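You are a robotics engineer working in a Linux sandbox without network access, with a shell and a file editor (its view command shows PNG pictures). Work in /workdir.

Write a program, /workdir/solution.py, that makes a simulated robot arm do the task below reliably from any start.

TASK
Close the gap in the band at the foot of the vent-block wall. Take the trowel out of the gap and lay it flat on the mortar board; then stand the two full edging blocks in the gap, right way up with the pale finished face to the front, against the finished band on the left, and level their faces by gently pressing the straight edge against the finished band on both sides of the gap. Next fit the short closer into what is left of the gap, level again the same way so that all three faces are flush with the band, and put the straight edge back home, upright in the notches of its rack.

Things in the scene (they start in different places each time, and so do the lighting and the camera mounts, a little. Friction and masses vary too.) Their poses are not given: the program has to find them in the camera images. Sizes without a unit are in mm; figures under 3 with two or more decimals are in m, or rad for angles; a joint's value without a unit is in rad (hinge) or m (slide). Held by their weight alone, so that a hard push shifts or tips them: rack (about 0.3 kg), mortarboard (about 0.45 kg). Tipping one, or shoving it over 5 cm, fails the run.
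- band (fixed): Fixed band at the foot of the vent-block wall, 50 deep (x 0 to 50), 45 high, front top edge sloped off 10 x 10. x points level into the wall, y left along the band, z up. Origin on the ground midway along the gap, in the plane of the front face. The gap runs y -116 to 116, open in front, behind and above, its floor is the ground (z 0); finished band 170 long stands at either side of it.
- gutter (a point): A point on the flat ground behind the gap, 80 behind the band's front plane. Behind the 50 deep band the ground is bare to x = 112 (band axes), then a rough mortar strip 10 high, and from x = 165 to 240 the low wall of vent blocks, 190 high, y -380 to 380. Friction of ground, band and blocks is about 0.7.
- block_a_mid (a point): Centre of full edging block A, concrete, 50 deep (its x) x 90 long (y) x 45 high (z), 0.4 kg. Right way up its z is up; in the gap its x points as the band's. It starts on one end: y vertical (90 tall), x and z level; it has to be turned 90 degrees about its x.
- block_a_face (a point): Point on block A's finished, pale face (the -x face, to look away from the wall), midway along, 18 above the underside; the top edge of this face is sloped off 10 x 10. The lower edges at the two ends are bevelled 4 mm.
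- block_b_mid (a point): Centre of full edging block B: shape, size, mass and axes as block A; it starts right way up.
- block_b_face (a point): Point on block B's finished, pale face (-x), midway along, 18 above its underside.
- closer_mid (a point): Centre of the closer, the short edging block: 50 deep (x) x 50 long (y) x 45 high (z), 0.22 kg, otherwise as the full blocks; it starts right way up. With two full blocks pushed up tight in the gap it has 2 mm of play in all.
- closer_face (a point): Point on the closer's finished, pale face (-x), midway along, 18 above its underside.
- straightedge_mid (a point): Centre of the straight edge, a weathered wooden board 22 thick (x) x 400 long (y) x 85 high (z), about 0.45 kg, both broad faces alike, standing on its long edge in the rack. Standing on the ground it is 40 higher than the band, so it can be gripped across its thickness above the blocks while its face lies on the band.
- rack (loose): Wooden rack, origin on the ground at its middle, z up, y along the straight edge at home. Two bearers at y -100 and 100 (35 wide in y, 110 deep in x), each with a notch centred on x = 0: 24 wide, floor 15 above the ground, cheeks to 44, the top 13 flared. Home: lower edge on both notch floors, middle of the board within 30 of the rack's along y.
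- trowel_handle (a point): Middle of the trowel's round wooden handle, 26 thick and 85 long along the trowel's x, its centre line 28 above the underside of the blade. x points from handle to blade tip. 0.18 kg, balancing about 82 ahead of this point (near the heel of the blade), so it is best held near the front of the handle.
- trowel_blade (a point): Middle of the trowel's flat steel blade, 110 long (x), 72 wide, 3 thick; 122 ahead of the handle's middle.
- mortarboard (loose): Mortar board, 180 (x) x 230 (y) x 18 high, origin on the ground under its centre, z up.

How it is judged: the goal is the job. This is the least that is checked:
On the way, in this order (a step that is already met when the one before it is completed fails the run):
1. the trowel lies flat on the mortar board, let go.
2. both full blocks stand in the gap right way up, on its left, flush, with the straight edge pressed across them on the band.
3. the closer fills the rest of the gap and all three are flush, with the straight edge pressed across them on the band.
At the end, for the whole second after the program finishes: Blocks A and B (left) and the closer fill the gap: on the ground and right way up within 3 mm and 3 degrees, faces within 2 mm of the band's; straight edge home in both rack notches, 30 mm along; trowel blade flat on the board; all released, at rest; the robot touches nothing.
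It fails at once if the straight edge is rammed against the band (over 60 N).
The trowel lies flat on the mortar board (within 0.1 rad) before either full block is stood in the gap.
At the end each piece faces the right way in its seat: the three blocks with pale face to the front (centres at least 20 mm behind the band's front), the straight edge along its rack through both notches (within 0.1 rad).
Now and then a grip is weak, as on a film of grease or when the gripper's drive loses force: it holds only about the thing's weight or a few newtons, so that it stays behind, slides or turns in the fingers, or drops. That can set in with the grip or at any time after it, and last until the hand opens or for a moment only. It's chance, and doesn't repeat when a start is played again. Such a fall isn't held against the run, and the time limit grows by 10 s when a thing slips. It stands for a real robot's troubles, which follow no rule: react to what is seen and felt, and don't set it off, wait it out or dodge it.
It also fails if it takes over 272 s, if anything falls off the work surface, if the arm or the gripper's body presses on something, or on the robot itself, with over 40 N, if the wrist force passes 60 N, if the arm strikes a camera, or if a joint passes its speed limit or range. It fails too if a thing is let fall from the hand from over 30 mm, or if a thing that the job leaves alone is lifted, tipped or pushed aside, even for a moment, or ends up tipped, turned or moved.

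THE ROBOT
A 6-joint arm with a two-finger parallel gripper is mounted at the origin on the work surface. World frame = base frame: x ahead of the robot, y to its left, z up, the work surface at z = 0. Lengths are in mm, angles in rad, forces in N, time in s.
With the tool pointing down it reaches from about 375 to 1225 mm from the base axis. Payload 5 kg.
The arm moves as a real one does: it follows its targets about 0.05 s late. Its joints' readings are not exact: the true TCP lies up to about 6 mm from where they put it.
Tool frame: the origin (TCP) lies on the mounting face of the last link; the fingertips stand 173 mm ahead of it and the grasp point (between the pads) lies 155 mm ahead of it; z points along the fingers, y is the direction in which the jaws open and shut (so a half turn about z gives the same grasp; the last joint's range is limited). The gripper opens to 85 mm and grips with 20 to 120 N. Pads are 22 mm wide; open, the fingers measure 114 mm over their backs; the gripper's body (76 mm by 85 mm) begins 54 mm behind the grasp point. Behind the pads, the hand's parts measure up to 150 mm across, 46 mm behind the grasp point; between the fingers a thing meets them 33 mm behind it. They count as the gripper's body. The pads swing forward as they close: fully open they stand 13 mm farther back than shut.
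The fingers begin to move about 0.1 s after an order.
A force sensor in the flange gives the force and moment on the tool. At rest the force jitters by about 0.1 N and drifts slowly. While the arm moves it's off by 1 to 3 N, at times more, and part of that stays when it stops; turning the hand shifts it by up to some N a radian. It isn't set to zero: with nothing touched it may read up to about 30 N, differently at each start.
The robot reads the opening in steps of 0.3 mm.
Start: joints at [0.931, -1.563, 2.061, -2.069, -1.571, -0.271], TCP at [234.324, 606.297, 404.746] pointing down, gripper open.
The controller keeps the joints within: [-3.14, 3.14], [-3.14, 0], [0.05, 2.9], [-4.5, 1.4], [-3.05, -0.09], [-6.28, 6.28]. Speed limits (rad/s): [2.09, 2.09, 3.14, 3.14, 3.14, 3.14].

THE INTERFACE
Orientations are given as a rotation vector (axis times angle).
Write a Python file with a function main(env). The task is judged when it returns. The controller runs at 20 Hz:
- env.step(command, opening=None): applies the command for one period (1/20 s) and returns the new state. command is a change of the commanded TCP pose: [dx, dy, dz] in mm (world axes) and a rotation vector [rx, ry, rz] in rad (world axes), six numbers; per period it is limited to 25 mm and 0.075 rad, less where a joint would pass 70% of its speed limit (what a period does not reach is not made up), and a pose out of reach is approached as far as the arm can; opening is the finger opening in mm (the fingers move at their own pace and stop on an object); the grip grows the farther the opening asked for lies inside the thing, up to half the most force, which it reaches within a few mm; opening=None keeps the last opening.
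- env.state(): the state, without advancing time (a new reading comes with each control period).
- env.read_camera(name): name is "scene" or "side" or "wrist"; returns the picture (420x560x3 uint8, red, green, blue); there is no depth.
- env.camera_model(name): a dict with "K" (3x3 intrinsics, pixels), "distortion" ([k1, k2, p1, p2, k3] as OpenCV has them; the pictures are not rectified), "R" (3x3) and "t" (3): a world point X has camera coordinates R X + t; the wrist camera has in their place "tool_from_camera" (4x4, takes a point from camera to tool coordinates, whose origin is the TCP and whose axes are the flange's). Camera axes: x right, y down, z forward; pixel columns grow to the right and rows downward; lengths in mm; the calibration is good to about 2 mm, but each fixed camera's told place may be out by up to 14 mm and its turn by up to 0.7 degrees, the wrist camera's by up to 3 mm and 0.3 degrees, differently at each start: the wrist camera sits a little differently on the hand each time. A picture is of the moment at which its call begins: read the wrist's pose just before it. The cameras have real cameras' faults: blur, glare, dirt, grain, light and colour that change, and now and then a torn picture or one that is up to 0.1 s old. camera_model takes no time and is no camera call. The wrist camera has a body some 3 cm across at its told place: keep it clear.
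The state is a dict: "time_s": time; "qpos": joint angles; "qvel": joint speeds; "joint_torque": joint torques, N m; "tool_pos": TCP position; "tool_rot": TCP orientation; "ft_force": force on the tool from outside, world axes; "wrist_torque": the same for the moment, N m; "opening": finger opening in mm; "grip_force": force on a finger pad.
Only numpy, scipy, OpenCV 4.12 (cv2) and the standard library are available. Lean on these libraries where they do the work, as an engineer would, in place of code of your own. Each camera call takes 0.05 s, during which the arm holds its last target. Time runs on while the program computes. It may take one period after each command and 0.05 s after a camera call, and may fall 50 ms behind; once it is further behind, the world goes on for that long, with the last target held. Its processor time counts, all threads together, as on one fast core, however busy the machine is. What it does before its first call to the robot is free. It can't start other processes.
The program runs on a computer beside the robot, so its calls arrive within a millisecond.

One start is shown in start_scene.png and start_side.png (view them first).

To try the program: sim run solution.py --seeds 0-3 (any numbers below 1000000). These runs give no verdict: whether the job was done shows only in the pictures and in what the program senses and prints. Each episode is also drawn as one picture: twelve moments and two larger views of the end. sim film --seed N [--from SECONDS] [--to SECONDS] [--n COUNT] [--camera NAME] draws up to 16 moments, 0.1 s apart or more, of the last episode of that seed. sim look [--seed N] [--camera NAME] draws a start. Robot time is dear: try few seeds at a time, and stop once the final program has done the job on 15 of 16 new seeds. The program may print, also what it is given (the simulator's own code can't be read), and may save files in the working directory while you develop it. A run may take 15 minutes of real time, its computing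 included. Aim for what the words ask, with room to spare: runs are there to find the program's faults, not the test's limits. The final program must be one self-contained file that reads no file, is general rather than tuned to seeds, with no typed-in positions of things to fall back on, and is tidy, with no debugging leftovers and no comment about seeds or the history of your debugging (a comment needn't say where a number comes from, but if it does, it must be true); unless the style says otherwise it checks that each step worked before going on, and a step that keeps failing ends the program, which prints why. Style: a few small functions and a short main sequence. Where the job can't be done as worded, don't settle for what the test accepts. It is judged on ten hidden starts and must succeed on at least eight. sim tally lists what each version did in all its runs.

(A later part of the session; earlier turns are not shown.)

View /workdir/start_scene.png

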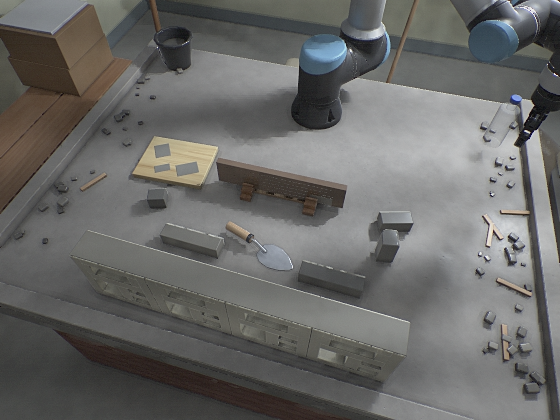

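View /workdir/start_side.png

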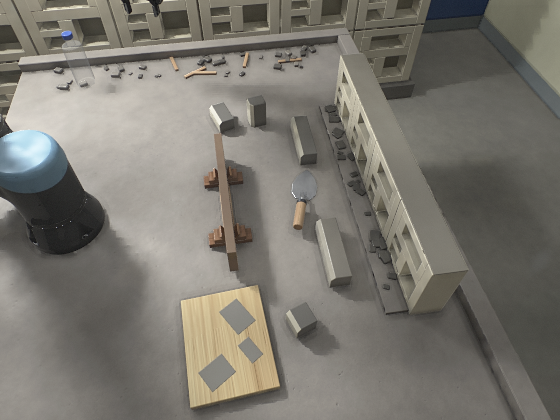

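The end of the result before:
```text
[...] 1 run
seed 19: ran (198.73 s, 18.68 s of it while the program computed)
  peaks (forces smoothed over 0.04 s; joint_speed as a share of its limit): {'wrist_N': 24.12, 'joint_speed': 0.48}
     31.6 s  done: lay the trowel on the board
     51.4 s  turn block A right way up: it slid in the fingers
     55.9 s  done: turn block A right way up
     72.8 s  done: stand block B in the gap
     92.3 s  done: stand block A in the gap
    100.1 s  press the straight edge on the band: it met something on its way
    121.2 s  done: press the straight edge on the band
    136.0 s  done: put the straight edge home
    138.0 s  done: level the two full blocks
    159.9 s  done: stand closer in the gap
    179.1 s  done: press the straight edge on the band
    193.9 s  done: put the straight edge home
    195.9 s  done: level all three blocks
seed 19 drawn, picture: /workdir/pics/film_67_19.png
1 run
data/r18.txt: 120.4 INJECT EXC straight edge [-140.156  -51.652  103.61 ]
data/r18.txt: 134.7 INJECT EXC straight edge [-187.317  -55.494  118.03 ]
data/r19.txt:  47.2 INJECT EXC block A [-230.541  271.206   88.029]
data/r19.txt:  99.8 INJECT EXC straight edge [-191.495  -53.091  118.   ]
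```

```bash
cd /workdir && cat dev/a_vision.py dev/b_robot.py | diff - solution.py && wc solution.py && sed -n 1,520p solution.py
```

```bash
cd /workdir && sed -n 521,1100p solution.py
```

```text
 1113  6405 52513 solution.py
"""Close the gap in the edging band.

Things are found by fitting their known edges to the pictures of all three cameras, whose
calibration is corrected in the same fit. Every contact is made by feel. Each job is a loop of
look, act and check, so a thing that slips is looked for again and taken up where it lies.
Lengths are in mm; poses are 4x4 matrices in the world frame.
"""
from contextlib import suppress
from itertools import combinations, pairwise, permutations, product

import cv2
import numpy as np
from scipy import fft
from scipy.spatial import ConvexHull
from scipy.spatial.transform import Rotation

cv2.setNumThreads(1)
X, Y, Z = np.eye(3)
PI = np.pi


# ---------------------------------------------------------------- geometry

def pose(position=(0, 0, 0), turn=(0, 0, 0)):
    T = np.eye(4)
    T[:3, :3] = cv2.Rodrigues(np.array(turn, float))[0]
    T[:3, 3] = position
    return T


def apply(T, points):
    return np.asarray(points, float) @ T[:3, :3].T + T[:3, 3]


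def shifted(T, by):
    return pose(by) @ T


def at_height(T, z):
    return shifted(T, (z - T[2, 3]) * Z)


def turned(T, turn):
    """T turned about its own origin by a rotation vector in world axes."""
    return pose(T[:3, 3], turn) @ shifted(T, -T[:3, 3])


def difference(goal, T):
    """The shift and the turn that take T to goal."""
    turn = Rotation.from_matrix(goal[:3, :3] @ T[:3, :3].T).as_rotvec()
    return np.r_[goal[:3, 3] - T[:3, 3], turn]


def relative(T, frame):
    """The shift and the turn of T from `frame`, in the frame's axes."""
    return difference(np.linalg.inv(frame) @ T, np.eye(4))


def heading(direction):
    return np.arctan2(direction[1], direction[0])


def box(xs, ys, zs):
    return np.array(list(product(xs, ys, zs)), float)


class Thing:
    """A union of convex parts, with its edges cut into short pieces and its pose T."""

    def __init__(self, name, *parts, weight=0.0, colour_cue=None):
        self.name, self.parts, self.weight, self.colour_cue = name, parts, weight, colour_cue
        self.T, self.grasp = None, None
        self.sure = True  # False after a slip, when it may lie any way up
        self.felt = None  # direction and width, if the fingers found it other than it looked
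        self.views = []  # those taken since it was last touched
        ends, normals, solids = [], [], []
        for corners in parts:
            planes = np.unique(ConvexHull(corners).equations.round(5) + 0.0, axis=0)
            solids.append(np.resize(planes, (16, 4)))
            on_plane = np.abs(planes[:, :3] @ corners.T + planes[:, 3:]) < 0.05
            for i, j in combinations(range(len(planes)), 2):
                edge = corners[on_plane[i] & on_plane[j]]
                length = np.linalg.norm(edge[0] - edge[-1]) if len(edge) else 0
                if length > 5:
                    cuts = np.linspace(edge[0], edge[-1], int(length / 32) + 2)
                    ends += zip(cuts[:-1], cuts[1:])
                    normals += [planes[[i, j], :3]] * (len(cuts) - 1)
        self.ends, self.normals, self.solids = map(np.array, (ends, normals, solids))
        self.points = np.vstack([self.ends[:, 0], self.ends.mean(1), *parts])
        self.rounded = (self.normals[:, 0] * self.normals[:, 1]).sum(1) > 0.8

    def edges(self, T, eye):
        """The pieces of edge that show from `eye` when the thing is at T."""
        ends = apply(T, self.ends)
        facing = np.einsum("nfk,nk->nf", self.normals @ T[:3, :3].T, eye - ends[:, 0]) > 0
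        return ends[np.where(self.rounded, facing.sum(1) == 1, facing.any(1))]

    def planes(self):
        return self.solids @ np.linalg.inv(self.T)

    def distance(self, points):
        """How far the nearest of the points is outside the thing (never an overestimate)."""
        planes = self.planes()
        return (planes[..., :3] @ points.T + planes[..., 3:]).max(1).min()

    def agrees_with_touch(self):
        if self.felt is None:
            return True
        jaws, width = self.felt
        return abs(np.ptp(self.points[:, np.abs(jaws @ self.T[:3, :3]).argmax()]) - width) < 3

    def stands_free(self, others):
        points = apply(self.T, self.points)
        foot = np.r_[points[:, :2].mean(0), points[:, 2].min() + 5]
        return clearance(points, others) > -8 and clearance(foot[None], others) > 0

    def top(self):
        return apply(self.T, self.points)[:, 2].max()

    def resting(self, up, floor):
        """A pose in which the thing rests on `floor` with its own axis `up` pointing up."""
        tip = np.cross(up, Z) * PI / 2 if up[2] == 0 else X * PI * (up[2] < 0)
        return pose(Z * (floor - (self.points @ up).min()), tip)


class Block(Thing):
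    """An edging block about its centre, with its sloped edge and its bevels."""

    def __init__(self, name, length, weight, seat):
        end = length / 2
        corners = np.vstack([box([-25, 25], [4 - end, end - 4], [-22.5]),
                             box([-25, 25], [-end, end], [-18.5]),
                             box([-25], [-end, end], [12.5]),
                             box([-15, 25], [-end, end], [22.5])])
        super().__init__(name, corners, weight=weight, colour_cue=paleness)
        self.half, self.seat = corners.max(0), seat


def clearance(points, things):
    return min(thing.distance(points) for thing in things)


def make_things():
    band_piece = np.vstack([box([0], [116, 286], [0, 35]), box([10], [116, 286], [45]),
                            box([50], [116, 286], [0, 45])])
    handle = [np.array([(x, 13 * np.cos(a), 28 + 13 * np.sin(a)) for x in xs for a in np.arange(12) * PI / 6])
              for xs in ((-42.5, 33), (33, 42.5))]
    blade = np.vstack([box([x], [-w, w], [0, 3])
                       for x, w in ((67, 20), (88, 34), (113, 36), (145, 26), (177, 3))])
    steps = ((-55, 55), (0, 15)), ((-40, 40), (15, 32)), ((-26, -19), (32, 44)), ((19, 26), (32, 44))
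    bearers = [box(xs, [y - 17.5, y + 17.5], zs) for y in (-100, 100) for xs, zs in steps]
    return (Thing("band", band_piece, band_piece * [1, -1, 1], box([112, 165], [-380, 380], [0, 10]),
                  box([165, 240], [-380, 380], [0, 190])),
            Thing("mortar board", box([-90, 90], [-115, 115], [0, 18])),
            Thing("straight edge", box([-11, 11], [-200, 200], [0, 85]), weight=4.4),
            Thing("rack", *bearers, box([-12, 12], [-82, 82], [0, 10])),
            Thing("trowel", *handle, blade, weight=1.8, colour_cue=woodiness),
            Block("block A", 90, weight=3.9, seat=-19),
            Block("block B", 90, weight=3.9, seat=71),
            Block("closer", 50, weight=2.2, seat=-90))


# ---------------------------------------------------------------- vision

# Corners of the areas that are searched for the large things and for the small ones.
WORKSPACE = (230, -580), (930, 540)
OPEN_GROUND = (280, -530), (790, 520)
# Where the open hand stands in the wrist camera's pictures, in pixels.
HAND_OUTLINE = np.array([(0, 292), (85, 280), (130, 250), (160, 252), (160, 305), (130, 338),
                         (255, 342), (312, 312), (314, 252), (360, 258), (385, 298), (450, 305),
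                         (500, 420), (0, 420)])
# Expected errors of a camera's pose: three shifts and three turns.
FIXED_ERROR = np.repeat([8.0, 0.007], 3)
MOUNT_ERROR = np.array([2.0, 2.0, 4.0, 0.007, 0.007, 0.015])
ARM_ERROR = np.repeat([0.6, 0.001], 3)


class View:
    """A picture and its camera. The wrist camera's views share one correction, `mount`."""

    def __init__(self, frames, model, tool=None, mount=None):
        image = cv2.GaussianBlur(np.mean(frames, 0, dtype=np.float32), (0, 0), 0.7)
        self.faint = 1.2 + np.median(np.linalg.norm(image[2::4, ::4] - image[:-2:4, ::4], axis=2)) / 2
        self.tint = np.median(np.log((image[:250:8, ::8, 0] + 1) / (image[:250:8, ::8, 2] + 1)))
        usable = np.pad(np.ones(np.subtract(image.shape[:2], 8), np.uint8), 4)
        self.mount, self.correction = mount, np.zeros(6)
        if tool is None:
            self.told = np.linalg.inv(np.vstack([np.c_[model["R"], model["t"]], [0, 0, 0, 1]]))
        else:
            self.told = tool @ model["tool_from_camera"]
            cv2.fillPoly(usable, [HAND_OUTLINE], 0)
        self.K = model["K"] + np.outer([100, 60, 0], Z)
        maps = cv2.initUndistortRectifyMap(model["K"], model["distortion"], None, self.K,
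                                           (image.shape[1] + 200, image.shape[0] + 120), cv2.CV_32FC2)
        self.image, self.usable = sample(image, maps[0]), sample(usable, maps[0])
        self.update()

    def update(self):
        total = self.correction + (0 if self.mount is None else self.mount)
        self.T = self.told @ pose(total[:3], total[3:])

    def shift(self, by):
        self.correction[:3] += by @ self.T[:3, :3]
        self.update()

    def project(self, points):
        rays = (points - self.T[:3, 3]) @ (self.T[:3, :3] @ self.K.T)
        return rays[..., :2] / np.maximum(rays[..., 2:], 1)


def sample(image, pixels):
    return cv2.remap(image, pixels.astype(np.float32), None, cv2.INTER_LINEAR)


def hidden(points, eye, things):
    """Which points are cut off from the eye by one of the things."""
    planes = np.vstack([thing.planes() for thing in things])
    outside = planes[..., :3] @ points.T + planes[..., 3:] + 1.5
    rate = planes[..., :3] @ (eye - points).T + 1e-9
    crossing = -outside / rate
    enter = np.where(rate < 0, crossing, 0).max(1)
    leave = np.where(rate > 0, crossing, 1).min(1)
    return (leave > np.maximum(enter, 0)).any(0)


def measure(thing, view, reach, others):
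    """Look up to `reach` pixels to either side of each visible piece of edge.

    Returns per piece: its middle, how it moves in the picture (pixels per mm), its weight,
    and the offsets and strengths of the picture's edges near it.
    """
    eye = view.T[:3, 3]
    ends = thing.edges(thing.T, eye)
    pixels = view.project(ends)
    length = np.linalg.norm(pixels[:, 1] - pixels[:, 0], axis=1)
    keep = sample(view.usable, pixels).all(1) & (length > 3)
    if keep.any():
        keep[keep] = ~hidden(ends[keep].mean(1), eye, [thing, *others])
    if not keep.any():
        return None
    ends, pixels, length = ends[keep], pixels[keep], length[keep]
    normal = (pixels[:, 1] - pixels[:, 0])[:, ::-1] * [1, -1] / length[:, None]
    middle = ends.mean(1)
    moves = view.project(middle[:, None] + np.eye(3)) - view.project(middle)[:, None]
    along = view.project(np.linspace(ends[:, 0], ends[:, 1], 10, axis=1)[:, 1:-1])
    steps = np.arange(-reach - 2, reach + 3)
    grid = along[:, :, None] + normal[:, None, None] * steps[:, None]
    profile = sample(view.image, grid.reshape(len(ends), -1, 2)).reshape(*grid.shape[:3], 3).mean(1)
    slope = np.linalg.norm(profile[:, 2:] - profile[:, :-2], axis=2) / 2
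    before, here, after = slope[:, :-2], slope[:, 1:-1], slope[:, 2:]
    peak = (here > before) & (here >= after)
    offsets = steps[2:-2] + peak * (after - before) / np.maximum(4 * here - 2 * (before + after), 1e-6)
    strength = peak * here ** 2 / (here ** 2 + view.faint ** 2)
    strength *= (here / (slope.max(1, keepdims=True) + 1e-6)) ** 0.3
    # Pieces that coincide in the picture share their weight; burnt-out places tell nothing.
    centres = pixels.mean(1)
    twins = np.exp(-((centres - centres[:, None]) ** 2).sum(2) / 6).sum(1)
    weight = np.sqrt(length / 20) / twins * (profile.min((1, 2)) < 245)
    return middle, np.einsum("nkp,np->nk", moves, normal), weight, offsets, strength


def fit(things, views, widths, others=(), calibrate=False):
    """Slide and turn the things on the ground, and if asked the cameras, until the edges agree.

    There is one round for each of `widths`, the distance in pixels at which an edge attracts.
    """
    first_view = 3 * len(things)
    errors = [np.tile([30, 30, 0.3], len(things))]
    if calibrate:
        errors += [FIXED_ERROR if v.mount is None else ARM_ERROR for v in views] + [MOUNT_ERROR]
        mount = next((v.mount for v in views if v.mount is not None), np.zeros(6))
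    prior = np.concatenate(errors) ** -2.0
    for width in widths:
        rows = []
        for (i, thing), (j, view) in product(enumerate(things), enumerate(views)):
            found = measure(thing, view, int(2 * width + 1.5), [*things, *others])
            if found is None:
                continue
            middle, moves, *rest = found
            J = np.zeros((len(middle), len(prior)))
            J[:, 3 * i:3 * i + 3] = np.c_[moves[:, :2], np.cross(middle - thing.T[:3, 3], moves)[:, 2]]
            if calibrate:
                R = view.T[:3, :3]
                camera = -np.c_[moves @ R, np.cross(middle - view.T[:3, 3], moves) @ R]
                J[:, first_view + 6 * j:first_view + 6 * j + 6] = camera
                J[:, -6:] = camera * (view.mount is not None)
            rows.append((J, *rest))
        if not rows:
            return
        J, weight, offsets, strength = map(np.concatenate, zip(*rows))
        step, so_far = np.zeros((2, len(prior)))
        if calibrate:
            so_far[first_view:] = np.concatenate([v.correction for v in views] + [mount])
        for _ in range(4):
            pull = strength * np.exp(-0.5 * ((offsets - (J @ step)[:, None]) / width) ** 2)
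            pull *= (weight / (pull.sum(1) + 0.15) / width ** 2)[:, None]
            step = np.linalg.solve(J.T * pull.sum(1) @ J + np.diag(prior),
                                   J.T @ (pull * offsets).sum(1) - prior * so_far)
        for thing, (dx, dy, turn) in zip(things, step[:first_view].reshape(-1, 3)):
            thing.T = shifted(turned(thing.T, Z * turn), (dx, dy, 0))
        if calibrate:
            mount += step[-6:]
            for view, change in zip(views, step[first_view:].reshape(-1, 6)):
                view.correction += change
                view.update()


def colours(thing, points, view, others):
    """The mean log colour along each row of the thing's points, or None if one is out of sight."""
    points = apply(thing.T, points)
    pixels = view.project(points)
    if sample(view.usable, pixels).all() and not hidden(points[:, 2], view.T[:3, 3], [thing, *others]).any():
        return np.log(sample(view.image, pixels).mean(1) + 1)
    return None


def paleness(block, view, others):
    """From -1 to 1: how much brighter or creamier the block's slope looks than its top."""
    along = np.linspace(-1, 1, 5) * (block.half[1] - 9)
    seen = colours(block, [box([-20], along, [17.5]), box([-6], along, [22.5])], view, others)
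    sight = relative(view.T, block.T)[:3]
    if seen is None or min(sight[2], (sight[2] - sight[0]) / np.sqrt(2)) < 0.25 * np.linalg.norm(sight):
        return 0.0
    red, green, blue = seen[0] - seen[1]
    return np.tanh(max(green / 0.3, ((red + green) / 2 - blue) / 0.07))


def woodiness(trowel, view, others):
    """From -1 to 1: whether the trowel's handle looks like wood; 0 where it is burnt out."""
    seen = colours(trowel, [box(np.linspace(-32, 24, 5), [0], [40])], view, others)
    if seen is None or seen[0, 0] > np.log(240):
        return 0.0
    return np.tanh((seen[0, 0] - seen[0, 2] - view.tint - 0.15) / 0.15)


def explained(points, view, others):
    """Which points lie, in the picture, on an edge of one of the other things."""
    if not others:
        return np.zeros(len(points), bool)
    ends = view.project(np.vstack([thing.edges(thing.T, view.T[:3, 3]) for thing in others])) @ [1, 1j]
    span = ends[:, 1] - ends[:, 0] + 1e-6
    place = ((view.project(points) @ [1, 1j])[:, None] - ends[:, 0]) / span
    return ((np.abs(place.real - 0.5) < 0.5) & (np.abs(place.imag * span) < 2)).any(1)


def support(thing, views, others):
    """How well the pictures bear the thing's pose out: a score, and the share of edges found.

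    The right colour counts as two more pieces of edge in each view.
    """
    found = total = 0.0
    for view in views:
        measured = measure(thing, view, 3, others)
        if measured is not None:
            middle, _, weight, offsets, strength = measured
            weight = weight * ~explained(middle, view, others)
            found += weight @ (strength * np.exp(-0.5 * (offsets / 0.9) ** 2)).max(1)
            total += weight.sum()
            found += 2 * thing.colour_cue(thing, view, others) if thing.colour_cue else 0
    return found - 0.3 * total, found / max(total, 4)


def edge_field(views, grid, wooden, known):
    """The pictures' edges laid onto a level grid of points, as doubled-angle complex numbers."""
    field, seen = np.zeros(grid.shape[:2], np.complex64), np.full(grid.shape[:2], 2, np.float32)
    for view in views:
        usable = view.usable.copy()
        for thing in known:
            for part in thing.parts:
                outline = view.project(apply(thing.T, part)).clip(-9999, 9999).astype(np.int32)
                cv2.fillConvexPoly(usable, cv2.convexHull(outline), 0)
        pixels = view.project(grid)
        usable = cv2.erode(sample(usable, pixels), np.ones((3, 3))) > 0
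        if not usable.any():
            continue
        flat = sample(view.image, pixels)
        if wooden:
            flat = 100 * np.log((flat[..., :1] + 20) / (flat[..., 2:] + 20))
        flat = cv2.GaussianBlur(flat, (0, 0), 0.8)
        gx, gy = (np.atleast_3d(cv2.Sobel(flat, -1, i, 1 - i, scale=1 / 8)) for i in (0, 1))
        doubled = ((gx + 1j * gy) ** 2) @ np.ones(gx.shape[2], np.float32)
        size = np.abs(doubled)
        field += usable * doubled / (size + 9 * np.median(size[usable][::7]) + 2)
        seen += usable
    return field / seen


def sweep(edges, views, area, cell, yaws, known=(), count=1, wooden=False, near=None):
    """Try the level ones of `edges` at every place in `area` and every yaw; the best moves."""
    edges = edges[np.abs(edges[:, 0, 2] - edges[:, 1, 2]) < 1]
    levels = edges[:, 0, 2].round()
    low = np.array(area[0], np.float32)
    nx, ny = (fft.next_fast_len(int(n)) for n in (np.array(area[1]) - low) / cell)
    places = low + cell * np.indices((nx, ny), np.float32).transpose(1, 2, 0)
    spectra = {z: fft.fft2(edge_field(views, np.dstack([places, np.full((nx, ny), z, np.float32)]),
                                      wooden, known)) for z in set(levels)}
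    points = np.linspace(edges[:, 0], edges[:, 1], 16, axis=1) @ [1, 1j, 0] / cell
    span = points[:, -1:] - points[:, :1]
    expected = np.broadcast_to(-span ** 2 / np.abs(span), points.shape)
    best, best_yaw = np.full((nx, ny), -np.inf, np.float32), np.zeros((nx, ny))
    for yaw in yaws:
        total = 0
        for z, spectrum in spectra.items():
            at = points[levels == z] * np.exp(1j * yaw)
            template = np.zeros((nx, ny), np.complex64)
            np.add.at(template, (at.real.round().astype(int) % nx, at.imag.round().astype(int) % ny),
                      expected[levels == z] * np.exp(2j * yaw))
            total = total + spectrum * fft.fft2(template).conj()
        score = fft.ifft2(total).real
        best_yaw[score > best] = yaw
        best = np.maximum(best, score)
    if near is not None:
        best[np.linalg.norm(places - near[:2], axis=2) > 45] = -np.inf
    moves = []
    for _ in range(count):
        peak = np.unravel_index(best.argmax(), best.shape)
        moves.append(pose((*places[peak], 0), Z * best_yaw[peak]))
        best[np.linalg.norm(places - places[peak], axis=2) < 25] = -np.inf
    return moves


def plan_edges(thing, T):
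    """The edges that show from straight above."""
    return thing.edges(T, T[:3, 3] + 1e9 * Z)


def around(centre, reach):
    return np.asarray(centre)[:2] - reach, np.asarray(centre)[:2] + reach


def layout_shift(things, views):
    """How far from their poses the views show the things, taken together."""
    edges = np.vstack([plan_edges(thing, thing.T) for thing in things])
    origin = things[0].T[:3, 3]
    return sweep(edges - origin, views, WORKSPACE, 3, [-0.015, 0, 0.015], near=origin)[0][:3, 3] - origin


def ranked(thing, poses, views, others):
    """Fit the thing from each of the poses: score, share of edges found and pose, the best first."""
    results = []
    for thing.T in poses:
        fit([thing], views, [2.5, 1.5, 1], others)
        results.append((*support(thing, views, others), thing.T))
    return sorted(results, key=lambda result: -result[0])


def best_of(thing, poses, views, others):
    """Give the thing the best pose that a fit from one of these finds; the share of edges found."""
    _, share, thing.T = ranked(thing, poses, views, others)[0]
    return share


def find(thing, views, others, area, ups=(Z,), floors=(0,), count=3):
    """Search the area for a thing that rests on one of the floors with one of its axes up.

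    The most promising places are tried in every quarter turn. Returns the score and the share found.
    """
    def candidates(area, cell, yaws, count):
        poses = []
        for up, floor in product(ups, floors):
            T = thing.resting(up, floor)
            edges, taller = plan_edges(thing, T), [other for other in others if other.top() > floor + 1]
            for wooden in {False, thing.colour_cue is woodiness}:
                poses += [move @ T for move in sweep(edges, views, area, cell, yaws, taller, count, wooden)]
        return poses

    size = np.abs(thing.points).max()
    step = min(7 / size, 0.13)
    expected = [] if thing.T is None else [thing.T]
    rough = ranked(thing, expected + candidates(area, 3.5, np.arange(0, 2 * PI, step), count), views, others)
    places, poses = [], []
    for score, _, T in rough:
        elsewhere = all(np.linalg.norm(T[:2, 3] - place) > 25 for place in places)
        if elsewhere and len(places) < 2 and score > rough[0][0] - 6:
            places.append(T[:2, 3])
            yaws = heading(T[:, 0] if abs(T[2, 0]) < 0.5 else T[:, 1]) + step * np.r_[-0.5, 0, 0.5]
            spot = around(T[:, 3], size + 35)
            poses += [T] + [P for k in range(4) for P in candidates(spot, 2, yaws + k * PI / 2, 1)]
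    results = ranked(thing, poses, views, others)
    if expected and thing.sure:  # what was seen before stands, unless clearly outdone
        results.sort(key=lambda r: -r[0] - 2.5 * (np.linalg.norm(difference(r[2], expected[0])[3:]) < 0.3))
    for score, share, thing.T in results:
        if thing.agrees_with_touch() and thing.stands_free(others):
            return score, share
    return 0.0, 0.0


# ---------------------------------------------------------------- arm

SAFE_HEIGHT = 135  # of the grasp point: the fingertips then pass over all but the wall
OPEN = 85
CAMERA = np.array([68, 24, -123])  # about where the wrist camera sits, from the grasp point


class Trouble(Exception):
    """A step went wrong and may be tried again."""


class GiveUp(Exception):
    """The job cannot be finished."""


def hand_pose(position, yaw, tilt=(0, 0, 0)):
    """The hand pointing down with its camera towards `yaw`, then tilted."""
    return pose(position, tilt) @ pose(turn=Z * yaw) @ pose(turn=X * PI)


def hand_coordinates(H):
    """Position, yaw and tilt; the yaw's range keeps the last joint from winding up."""
    axis = np.cross(-Z, H[:3, 2])
    tilt = axis / np.sinc(np.arccos(np.clip(-H[2, 2], -1, 1)) / PI)
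    yaw = heading(apply(pose(turn=-tilt), H[:3, 0]))
    return np.r_[H[:3, 3], (yaw + PI / 2) % (2 * PI) - PI / 2, tilt]


def path(start, goal, fractions):
    a, b = hand_coordinates(start), hand_coordinates(goal)
    return [hand_pose(c[:3], c[3], c[4:]) for c in a + np.outer(fractions, b - a)]
```

```text
def hand_points(opening):
    """Points on the fingers, knuckles, body, wrist and camera, about the grasp point."""
    pad, across = opening / 2, np.linspace(-1, 1, 7)
    finger = np.vstack([box([-11, 0, 11], [pad, pad + 12], [15, 0, -15]),
                        box([-18, 0, 18], [pad + 22], [-30])])
    return np.vstack([finger, finger * [1, -1, 1], box([-20, 0, 20], 75 * across, [-46, -70, -95]),
                      box([-40, 40], 43 * across, [-54, -80, -110, -140]),
                      box(60 * across, 60 * across, [-165]),
                      CAMERA + box([-18, 0, 18], [-18, 0, 18], [-18, 18])])


def beyond(value, dead_band):
    return value - np.clip(value, -dead_band, dead_band)


class Arm:
    """Moves the hand, whose frame is the tool's shifted to the grasp point."""

    def __init__(self, env):
        self.env, self.state = env, env.state()
        self.to_hand, self.rise = pose(155 * Z), 0.0
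        self.width = None  # of what the fingers hold
        self.aim = self.hand()

    def correct(self, twist=0.0, rise=0.0):
        """Allow for the hand being turned further, or standing higher, than the joints say."""
        self.to_hand, self.rise = self.to_hand @ pose(turn=twist * Z), self.rise + rise
        self.aim = shifted(self.aim, rise * Z) @ pose(turn=twist * Z)

    def tool(self):
        return pose(self.state["tool_pos"], self.state["tool_rot"])

    def hand(self):
        return shifted(self.tool(), self.rise * Z) @ self.to_hand

    def wrench(self):
        return np.r_[self.state["ft_force"], self.state["wrist_torque"]]

    def step(self, goal, opening=None):
        to_tool = np.linalg.inv(self.to_hand)
        self.state = self.env.step(difference(goal @ to_tool, self.aim @ to_tool), opening)
        self.aim = goal
        if self.width is not None and self.state["opening"] < self.width - 5:
            self.width = None
            raise Trouble("it slipped out of the fingers")

    def rest(self, periods=4):
        """Hold still; the force and moment at the end."""
        readings = []
        for _ in range(periods):
            self.step(self.aim)
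            readings.append(self.wrench())
        return np.mean(readings[-2:], 0)

    def move(self, goal, speed=420, opening=None, wary=False):
        """A smooth move which backs off, never downwards, if it meets something.

        A wary move stops as soon as what is held brushes a thing or comes to rest on it.
        """
        change = hand_coordinates(goal) - hand_coordinates(self.aim)
        far = np.linalg.norm(change[:3]) + 100 * np.linalg.norm(change[4:])
        turn = np.linalg.norm(change[3:])
        cruising = PI / 2 * np.hypot(far / speed, turn / 1.4)
        seconds = max(cruising, np.sqrt(1.2 * far / speed), np.sqrt(turn / 2))
        poses = path(self.aim, goal, (1 - np.cos(np.linspace(0, PI, int(seconds * 20) + 2))) / 2)
        free, smooth = self.rest(3) if wary else self.wrench(), np.zeros(6)
        for i in range(1, len(poses)):
            self.step(poses[i], opening)
            felt = self.wrench() - free
            smooth += 0.5 * (felt - smooth)
            brushed = wary and (np.linalg.norm(smooth[3:]) > 0.25 or smooth[2] > 3)
            if brushed or np.linalg.norm(felt[:3]) > 18 + 10 * turn:
                for back in poses[max(i - 3, 0):i][::-1]:
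                    self.step(at_height(back, max(back[2, 3], self.aim[2, 3])))
                raise Trouble("it met something on its way")

    def travel(self, goal, opening=OPEN):
        """Take the empty hand to the goal, over the top of everything."""
        if self.aim[2, 3] < SAFE_HEIGHT - 1:
            self.move(at_height(self.aim, SAFE_HEIGHT))
        self.move(at_height(goal, max(SAFE_HEIGHT, goal[2, 3])), opening=opening)
        if goal[2, 3] < SAFE_HEIGHT:
            self.move(goal, 160)

    def touch(self, direction, limit, force=8, speed=12):
        """Creep until resisted with `force`, then ease off; whether that happened within `limit`."""
        free, start = self.rest(), self.aim[:3, 3]
        while (self.aim[:3, 3] - start) @ direction < limit:
            against = (free - self.wrench())[:3] @ direction
            if against > force:
                self.step(shifted(self.aim, direction * ((self.hand() - self.aim)[:3, 3] @ direction)))
                self.rest(2)
                return True
            self.step(shifted(self.aim, direction * speed / 20 * np.clip(1.3 - 2 * against / force, 0.2, 1)))
        return False

    def ease_down(self, floor, across):
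        """Lower what is held into a slot, giving way across it and in yaw, until it goes no further."""
        free, heights = self.rest(), [self.aim[2, 3]]
        while heights[-1] > floor and (len(heights) < 15 or heights[-15] - heights[-1] > 0.4):
            felt = self.wrench() - free
            down = 0.015 * (9 - felt[2]) if felt[2] > 2 else 0.55 if heights[-1] > floor + 10 else 0.3
            side = np.clip(0.05 * beyond(felt[:3] @ across, 0.8), -0.2, 0.2)
            turn = np.clip(0.004 * beyond(felt[5], 0.04), -0.001, 0.001)
            self.step(shifted(turned(self.aim, turn * Z), side * across - down * Z))
            heights.append(self.aim[2, 3])
        self.step(shifted(self.aim, 0.3 * Z))

    def press(self, direction, limit):
        """Press a held board on with 16 N, letting it turn until it bears evenly; whether it did."""
        free, start, steady = self.rest(), self.aim[:3, 3], 0
        for _ in range(240):
            felt = self.wrench() - free
            force, moment = -felt[:3] @ direction, felt[5]
            steady = steady + 1 if force > 13 and abs(moment) < 0.4 else 0
            prised_open = self.state["opening"] > self.width + 3
            if steady == 15 or prised_open or (self.aim[:3, 3] - start) @ direction > limit:
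                break
            ahead = direction * np.clip(0.03 * (16 - force), -0.3, 0.4)
            self.step(shifted(turned(self.aim, Z * np.clip(0.001 * moment, -0.002, 0.002)), ahead))
        for _ in range(8):
            self.step(shifted(self.aim, -0.6 * direction))
        self.move(shifted(self.aim, -16 * direction), 40)
        return steady == 15

    def fingers(self, opening):
        openings = []
        while len(openings) < 6 or (np.ptp(openings[-3:]) > 0.4 and len(openings) < 40):
            self.step(self.aim, opening)
            openings.append(self.state["opening"])

    def grip(self, width):
        """Close firmly on a thing of this width; the width found."""
        self.fingers(width - 14)
        return self.state["opening"]

    def release(self):
        self.width = None
        self.fingers(min(self.state["opening"] + 20, OPEN))


# ---------------------------------------------------------------- looking

SEEN, PLAIN = 0.36, 0.5  # share of a thing's edges found: the least, and enough to look no further
ALL_SIDES = (Z, -Z, Y, -Y, X, -X)


class Site:
    """Keeps track of where the things are."""

    def __init__(self, env):
        self.env, self.arm = env, Arm(env)
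        self.things = make_things()
        self.band, self.board, self.edge, self.rack, self.trowel, self.a, self.b, self.closer = self.things
        self.mount, self.fixed = np.zeros(6), []
        self.home = None  # the straight edge's pose in its rack

    def others(self, *things):
        return [thing for thing in self.things if thing not in things and thing.T is not None]

    def view(self, name, count):
        wrist = (self.arm.tool(), self.mount) if name == "wrist" else ()
        frames = [self.env.read_camera(name) for _ in range(count)]
        return View(frames, self.env.camera_model(name), *wrist)

    def wrist_view(self, target, distance, yaw=PI / 2, tilt=(0, 0, 0)):
        self.arm.travel(hand_pose(target, yaw, tilt) @ pose(-CAMERA - distance * Z))
        self.arm.rest(5)
        return self.view("wrist", 3)

    def fixed_views(self):
        views = [self.view("side", 4), self.view("scene", 4)]
        for view, first in zip(views, self.fixed):
            view.correction = first.correction
            view.update()
        return views

    def survey(self):
        """Find the large things, correct the cameras by them, then find the small things."""
        self.find_large_things()
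        views = self.calibrate()
        self.find_small_things(views)
        for thing in self.things:
            thing.views = list(views)
            if support(thing, views, self.others(thing))[1] < SEEN:
                raise GiveUp(f"the {thing.name} cannot be made out in the pictures")
        fit(self.things, views, [1.5, 1, 1], calibrate=True)
        # The camera's mount is truer in yaw than the joints' readings, so the twist is the hand's.
        self.arm.correct(twist=self.mount[5])

    def find_large_things(self):
        band, board, edge, rack = self.things[:4]
        views = self.fixed = [self.view("side", 6), self.view("scene", 6)]
        yaws, origin = np.arange(-PI / 2, PI / 2, 0.025), np.eye(4)
        # Each camera finds the band alone; the better view leads and the other is shifted to agree.
        found = [ranked(band, sweep(plan_edges(band, origin), [view], WORKSPACE, 4, yaws[::2] / 3, count=4),
                        [view], [])[0] for view in views]
        lead = np.argmax([share for _, share, _ in found])
        band.T = found[lead][2]
        views[1 - lead].shift(-layout_shift([band], [views[1 - lead]]))
        fit([band], views, [2.5, 2, 1.5, 1], calibrate=True)
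        poses = sweep(plan_edges(board, origin), views, WORKSPACE, 4, yaws[::2], [band], count=4, wooden=True)
        best_of(board, poses, views, [band])
        fit([band, board], views, [2.5, 2, 1.5, 1], calibrate=True)
        racked = np.vstack([plan_edges(rack, origin), plan_edges(edge, pose(15 * Z))])
        poses = sweep(racked, views, WORKSPACE, 4, yaws, [band, board], count=3, wooden=True)
        best_of(rack, poses, views, [band, board])
        edge.T = at_height(rack.T, 15)

    def calibrate(self):
        """Pass over the site with the wrist camera and make all the views agree on the large things."""
        stops = (-130, 350, 1.57), (-70, 130, 2.4), (-150, -330, 3.14), (-70, -60, 1.57)
        wrist = [self.wrist_view(apply(self.band.T, (x, y, 30)), 380, yaw) for x, y, yaw in stops]
        large, views = self.things[:4], self.fixed + wrist
        shift = layout_shift(large, wrist)
        for thing in large:
            thing.T = shifted(thing.T, shift)
        for view in self.fixed:
            view.shift(shift)
        fit(large, views, [4, 3, 2.5, 2, 1.5, 1], calibrate=True)
        slid = [self.edge.T @ pose(Y * along) for along in range(-32, 33, 8)]
        best_of(self.edge, slid, views, self.others(self.edge))
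        return views

    def find_small_things(self, views):
        footprint = Thing("ground under the rack", box([-55, 55], [-117, 117], [-20, 20]))
        footprint.T = self.rack.T

        def search(thing, area=OPEN_GROUND, ups=(Z,)):
            return find(thing, views, [footprint, *self.others(thing)], area, ups, count=10)[0]

        search(self.trowel, area=around(self.band.T[:, 3], 200))
        search(self.a, ups=(Y, -Y))
        # Block B and the closer can pass for each other, so each has a turn at choosing first.
        outcomes = []
        for first, second in permutations((self.b, self.closer)):
            first.T = second.T = None
            outcomes.append((search(first) + search(second), self.b.T, self.closer.T))
        _, self.b.T, self.closer.T = max(outcomes, key=lambda outcome: outcome[0])

    def locate(self, thing, views, ups=(Z,), floors=(0,)):
        """Find a thing near where it should be or, failing that, anywhere."""
        thing.views += views
        others, expected = self.others(thing), thing.T
        spot = around(thing.T[:, 3], np.abs(thing.points).max() + 70)
        if find(thing, thing.views, others, spot, ups, floors)[1] < PLAIN:
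            ups = ALL_SIDES if isinstance(thing, Block) else ups
            if find(thing, thing.views, others, OPEN_GROUND, ups, floors, count=5)[1] < SEEN:
                thing.T = expected
                raise Trouble("it cannot be made out in the pictures")

    def look_at_block(self, block):
        """Look at a block from the front and from above, and settle which way it lies."""
        target, up = block.T[:3, 3], block.T[2, :3].round()
        views = [self.wrist_view(target, 290, tilt=-0.45 * Y), self.wrist_view(target, 240)]
        ups, floors = ([up, -up], [0]) if block.sure else (ALL_SIDES, [0, 45])
        self.locate(block, views + self.fixed_views(), ups, floors)

    def look_at_gap(self, blocks):
        """Measure the blocks in the gap against the finished band beside them."""
        middle = np.mean([block.seat for block in blocks])
        views = [self.wrist_view(apply(self.band.T, (20, middle, 30)), 270)] + self.fixed_views()
        fit([self.band], views, [2.5, 1.5, 1], self.others(self.band))
        pieces = Thing("band without the wall", *self.band.parts[:2])
        pieces.T = self.band.T
        fit([pieces, *blocks], views, [4, 2.5, 1.5, 1, 1], self.others(self.band, *blocks))
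        self.band.T = pieces.T
        return views

    def look_at_edge(self):
        """Measure the straight edge and its rack afresh; whether it is at home."""
        edge, rack, others = self.edge, self.rack, self.others(self.edge)
        views = [self.wrist_view(apply(edge.T, (0, y, 85)), 280) for y in (-70, 130)] + self.fixed_views()
        fit([rack], views, [2.5, 1.5, 1], self.others(rack))
        nudges = [pose(axis * d) for axis in (X, Y) for d in (-16, -8, 8, 16)] + [pose()]
        poses = [at_height(edge.T, floor) @ nudge for floor in (0, 15) for nudge in nudges]
        if best_of(edge, poses, views, others) < PLAIN:
            yaws = np.arange(-0.4, 0.4, 0.02)
            poses = sweep(plan_edges(edge, np.eye(4)), views, WORKSPACE, 3, yaws, count=4, wooden=True)
            if best_of(edge, [edge.T, *poses], views, others) < SEEN:
                raise GiveUp("the straight edge is nowhere upright, and the hand cannot span it lying")
        in_rack = at_height(rack.T, 15)
        at_home = (np.abs(relative(edge.T, in_rack)[:3]) < [9, 24, 1]).all()
        if at_home:
            self.home = edge.T
        elif self.home is None or (np.abs(relative(self.home, in_rack)[[0, 5]]) > [4, 0.04]).any():
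            self.home = in_rack
        return at_home

    def on_board(self):
        """The trowel's place on the mortar board."""
        return self.board.T @ pose((0, -100, 18), Z * PI / 2)

    def seat_pose(self, block, proud=0):
        return self.band.T @ pose((25 - proud, block.seat, 22.5))

    def in_seat(self, block, front, back):
        """Whether a block stands in its place, its face between `front` and `back` of the band's."""
        off = relative(block.T, self.seat_pose(block))
        return front < off[0] < back and (np.abs(off[1:]) < [4, 1, 0.06, 0.06, 0.06]).all()


# ---------------------------------------------------------------- handling

class Handler(Site):
    """Picks things up, carries them, and puts them down safely when something goes wrong."""

    def __init__(self, env):
        super().__init__(env)
        self.held, self.empty = None, None

    def feel_ground(self):
        """Touch the ground in the empty gap to learn the hand's true height."""
        self.arm.travel(hand_pose(apply(self.band.T, (0, 0, 28)), PI / 2), opening=0)
        if not self.arm.touch(-Z, 22, force=5, speed=10):
            raise GiveUp("the ground is not where it should be")
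        self.arm.correct(rise=18 - self.arm.hand()[2, 3])

    def pick(self, thing, grasps, width):
        """Grip the thing by the first of the grasps (poses in its frame) that has room."""
        hand, others = hand_points(width + 22), self.others(thing)
        room = [min(clearance(apply(thing.T @ grasp, hand), others), 5) for grasp in grasps]
        if max(room) < -3:
            raise Trouble("there is no room for the hand")
        thing.grasp = grasps[np.argmax(room)]
        self.arm.travel(thing.T @ thing.grasp, width + 22)
        self.empty = self.arm.rest()
        self.held, thing.views, thing.sure, thing.felt = thing, [], True, None
        felt = self.arm.grip(width)
        if abs(felt - width) > 3:
            if isinstance(thing, Block) and 42 < felt < 52:
                thing.felt = self.arm.aim[:3, 1], felt
            raise Trouble(f"the fingers closed to {felt:.0f}, not to {width:.0f}")
        self.arm.width = felt

    def held_pose(self):
        return self.arm.aim @ np.linalg.inv(self.held.grasp)

    def check_weight(self):
        load = self.arm.rest() - self.empty
        blade_trails = self.held is self.trowel and load[3:] @ self.held_pose()[:3, 1] < 0.02
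        if -load[2] < 0.5 * self.held.weight or blade_trails:
            raise Trouble("it does not hang from the hand")

    def is_clear(self, start, end, height):
        """Whether the hand and what it holds can go between two poses at this height."""
        held = apply(np.linalg.inv(self.held.grasp), self.held.points)
        points = np.vstack([hand_points(self.arm.width), held])
        level = path(at_height(start, height), at_height(end, height), np.linspace(0, 1, 30))
        swept = np.vstack([apply(H, points) for H in level])
        return swept[:, 2].min() > 8 and all(thing.distance(swept) > 8 for thing in self.others(self.held))

    def low_way(self, goal):
        """The stops to the goal, with one on the way if that keeps the held block near the ground."""
        start, grasp = self.arm.aim, self.held.grasp
        height, side = (goal @ grasp)[2, 3] + 10, np.sign((start - goal)[1, 3])
        detours = [self.band.T @ pose((x, side * y, 22.5)) for y in (280, 220, 340, 420) for x in (-70, -110)]
        for way in [[goal]] + [[detour, goal] for detour in detours]:
            if all(self.is_clear(a, b, height) for a, b in pairwise([start, *(T @ grasp for T in way)])):
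                return way
        return [goal]

    def carry(self, *stops, gently=False):
        """Take what is held over each stop, as low as is clear, and rest it on the last."""
        arm, thing = self.arm, self.held
        for stop in stops:
            end = stop @ thing.grasp
            heights = end[2, 3] + np.arange(10, 150, 5)
            height = next((h for h in heights if self.is_clear(arm.aim, end, h)), heights[-1])
            if height > arm.aim[2, 3]:
                arm.move(at_height(arm.aim, height), 150)
            if stop is stops[0]:
                self.check_weight()
            wary = gently and stop is stops[-1]
            arm.move(at_height(end, arm.aim[2, 3]), 100 if wary else 240, wary=wary)
        if not arm.touch(-Z, arm.aim[2, 3] - end[2, 3] + 7) or arm.aim[2, 3] > end[2, 3] + 7:
            raise Trouble("it slid in the fingers")
        thing.grasp = np.linalg.inv(stops[-1]) @ arm.aim

    def over_rack(self, out, up):
        """The hand's pose that holds the straight edge so far out of, and above, its home."""
        return self.home @ pose((out, 0, up)) @ self.edge.grasp

    def down_the_bearers(self):
        """Follow the bearers' steps down, so that the fingers would still guide a sliding board."""
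        way = (self.over_rack(88, -3) - self.arm.aim)[:3, 3]
        length = np.linalg.norm(way) + 1e-6
        return not self.arm.touch(way / length, length, force=6, speed=20)

    def let_go(self):
        """Open the hand, and expect what it held to lie under it."""
        moved = difference(self.held_pose(), self.held.T)
        self.held.T = shifted(turned(self.held.T, moved[5] * Z), (*moved[:2], 0))
        self.held = None
        self.arm.release()

    def move_to_free_ground(self):
        """Take what is held off the rack's cheeks, the band or the closer, to where it can rest."""
        arm = self.arm
        if self.held is self.edge and (out := relative(arm.aim, self.home)[0]) < 85:
            if out > 24:
                arm.move(at_height(self.over_rack(max(out, 42), 0), arm.aim[2, 3]), 50)
                self.down_the_bearers()
            arm.move(at_height(self.over_rack(88 if out > 24 else 0, 0), arm.aim[2, 3]), 50)
        depth, along, height = relative(arm.aim, self.band.T)[:3]
        if self.held is self.trowel and along < -200:
            arm.move(at_height(arm.aim, SAFE_HEIGHT), 100)
            arm.move(at_height(self.on_board() @ self.trowel.grasp, SAFE_HEIGHT), 100, wary=True)
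        if depth > -40 and abs(along) < 150 and height > 60:
            arm.move(shifted(arm.aim, self.band.T[:3, 0] * (-43 - depth)), 50)

    def recover(self):
        """Put down whatever is still in the hand."""
        with suppress(Trouble):
            if self.arm.width is not None:
                self.move_to_free_ground()
        with suppress(Trouble):
            if self.arm.width is not None:
                self.arm.touch(-Z, apply(self.held_pose(), self.held.points)[:, 2].min() + 3)
        if self.held is not None:
            self.held.sure = False
            self.let_go()

    def attempt(self, what, step, *args):
        """Run a step until it reports its work done, and give up if it keeps failing."""
        for _ in range(7):
            try:
                if step(*args):
                    print(f"{self.arm.state['time_s']:5.1f} s  done: {what}")
                    return
            except Trouble as trouble:
                print(f"{self.arm.state['time_s']:5.1f} s  {what}: {trouble}")
                self.recover()
        raise GiveUp(f"could not {what}")


# ---------------------------------------------------------------- the job

PROUD = 6  # how far in front of the band a block is stood, for the straight edge to push it back


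class Job(Handler):
    """The steps. Those run by `attempt` return True only once they have seen or felt their work done."""

    def clear_trowel(self):
        trowel, board = self.trowel, self.board
        view = self.wrist_view(apply(trowel.T, (50, 0, 20)), 290)
        self.locate(trowel, [view] + self.fixed_views(), floors=(0, 18))
        if (np.abs(relative(trowel.T @ pose(122 * X), at_height(board.T, 18))[:3]) < [45, 55, 1]).all():
            return True
        self.pick(trowel, [hand_pose((x, 0, 30), 0) for x in (25, 12, 0)], 26)
        goal = self.on_board()
        beside = self.band.T @ pose((-65, relative(goal, self.band.T)[1], 18), Z * PI / 2)
        self.carry(beside, goal, gently=True)
        self.let_go()
        trowel.T = goal
        return False

    def turn_upright(self, block):
        self.look_at_block(block)
        if block.T[2, 2] > 0.9:
            return True
        self.tip_over(block)
        return False

    def tip_over(self, block):
        """Turn a block by a quarter, towards right way up, and set it down on free ground.

        The hand comes slanting onto the edge between the present top and the next one.
        """
        up = block.T[2, :3].round()
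        new_up = Z if up[1] or (up[0] and block is self.closer) else Y
        jaws, back = np.cross(up, new_up), (up + new_up) / np.sqrt(2)
        grasp = np.eye(4)
        grasp[:3] = np.c_[np.cross(back, jaws), jaws, -back, (up + new_up) * block.half - 24 * back]
        grasps = [grasp, grasp @ pose(turn=Z * PI)]
        grasps.sort(key=lambda G: abs(hand_coordinates(block.T @ G)[3] - PI / 2))
        self.pick(block, grasps, 2 * block.half @ abs(jaws))
        tipped = at_height(block.T @ pose(turn=-jaws * PI / 2), block.half @ new_up)
        points = np.vstack([block.points, apply(block.grasp, hand_points(72))])
        spots = [shifted(tipped, (dx, dy, 0)) for dx, dy in product(range(-120, 121, 20), repeat=2)]
        goal = max(spots, key=lambda T: min(clearance(apply(T, points), self.others(block)), 40)
                   - 0.15 * np.linalg.norm(T - tipped))
        self.carry(goal)
        self.let_go()
        block.T = goal

    def seat(self, block):
        if block is self.closer and not self.a.sure:
            self.attempt("push block A up to the left again", self.seat, self.a)
        if np.linalg.norm(relative(block.T, self.seat_pose(block))[:2]) < 20:
            self.locate(block, self.look_at_gap([block]))
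            if block.sure and self.in_seat(block, -12, 1):
                return True
        if self.turn_upright(block):
            self.stand_in_gap(block)
        return False

    def stand_in_gap(self, block):
        """Stand an upright block in its place, tight to the left and a little proud of the band."""
        arm, seat = self.arm, self.seat_pose(block, PROUD)
        sides = (0,) if block is self.closer else (0, 15, -15)
        self.pick(block, [hand_pose((0, y, z), PI / 2) for y in sides for z in (5, 9, 13, 17)], 50)
        if self.in_seat(block, -25, 25):
            arm.move(seat @ pose((0, relative(block.T, seat)[1], 4)) @ block.grasp, 30)
        elif block is self.closer:
            self.lower_into_slot(block, seat)
        else:
            self.carry(*self.low_way(seat @ pose((-62, -8, 0))))
            arm.move(seat @ pose((-62, -8, 4)) @ block.grasp, 60)
            arm.move(seat @ pose((0, -8, 4)) @ block.grasp, 70, wary=True)
        if block is not self.closer and not arm.touch(seat[:3, 1], 16, force=7):
            raise Trouble("it met nothing on its left")
        arm.touch(-Z, relative(self.held_pose(), seat)[2] + 3)
        self.let_go()
        block.T = seat

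    def lower_into_slot(self, block, seat):
        """Lower the held block between its neighbours, trying to either side if it lands on one."""
        arm = self.arm
        self.carry(*self.low_way(seat @ pose((-62, 0, 0))))
        arm.move(seat @ pose((-62, 0, 53)) @ block.grasp, 120)
        self.check_weight()
        arm.move(seat @ pose((0, 0, 53)) @ block.grasp, 70, wary=True)
        seated = (seat @ block.grasp)[2, 3]
        for side in (0, 2, -2, 4, -4):
            arm.move(at_height(seat @ pose(side * Y) @ block.grasp, arm.aim[2, 3]), 30)
            arm.ease_down(seated + 2, seat[:3, 1])
            if arm.aim[2, 3] < seated + 30:
                return
            arm.move(shifted(arm.aim, 8 * Z), 60)
        self.a.sure = False
        raise Trouble("it does not go into the gap")

    def take_edge(self, at_home):
        """Grip the straight edge at its middle, and lift it out if it is in the rack."""
        self.pick(self.edge, [hand_pose((0, 0, 64), PI / 2)], 22)
        if at_home:
            self.arm.move(self.over_rack(0, 39), 100)
            self.check_weight()
            self.arm.move(self.over_rack(42, 39), 70, wary=True)
            if not self.down_the_bearers():
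                raise Trouble("it came down on the rack")

    def press_faces(self):
        self.take_edge(self.look_at_edge())
        self.carry(self.band.T @ pose((-11 - PROUD - 10, 0, 0)), gently=True)
        self.arm.move(shifted(self.arm.aim, 4 * Z), 60)
        if not self.arm.press(self.band.T[:3, 0], 30):
            raise Trouble("the straight edge did not settle on the band")
        return True

    def put_edge_home(self):
        arm = self.arm
        if self.held is None:
            if self.look_at_edge():
                return True
            self.take_edge(at_home=False)
        self.carry(self.home @ pose((90, 0, -15)), gently=True)
        arm.move(self.over_rack(88, -3), 80)
        for out in (42, 0):
            self.check_weight()
            arm.move(self.over_rack(out, 39), 70, wary=True)
        seated = self.over_rack(0, 0)[2, 3]
        arm.ease_down(seated - 3, self.home[:3, 0])
        if arm.aim[2, 3] > seated + 20:
            raise Trouble("it does not go into the notches")
        self.let_go()
        self.edge.T = self.home
        return False

    def fill(self, *blocks):
        """Seat the blocks that are not yet in place and level them all; whether they stand flush."""
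        for block in blocks:
            if not self.in_seat(block, -12, 1.7):
                self.attempt(f"stand {block.name} in the gap", self.seat, block)
        self.attempt("press the straight edge on the band", self.press_faces)
        self.attempt("put the straight edge home", self.put_edge_home)
        self.look_at_gap(blocks)
        return all(self.in_seat(block, -2, 1.7) for block in blocks)
```

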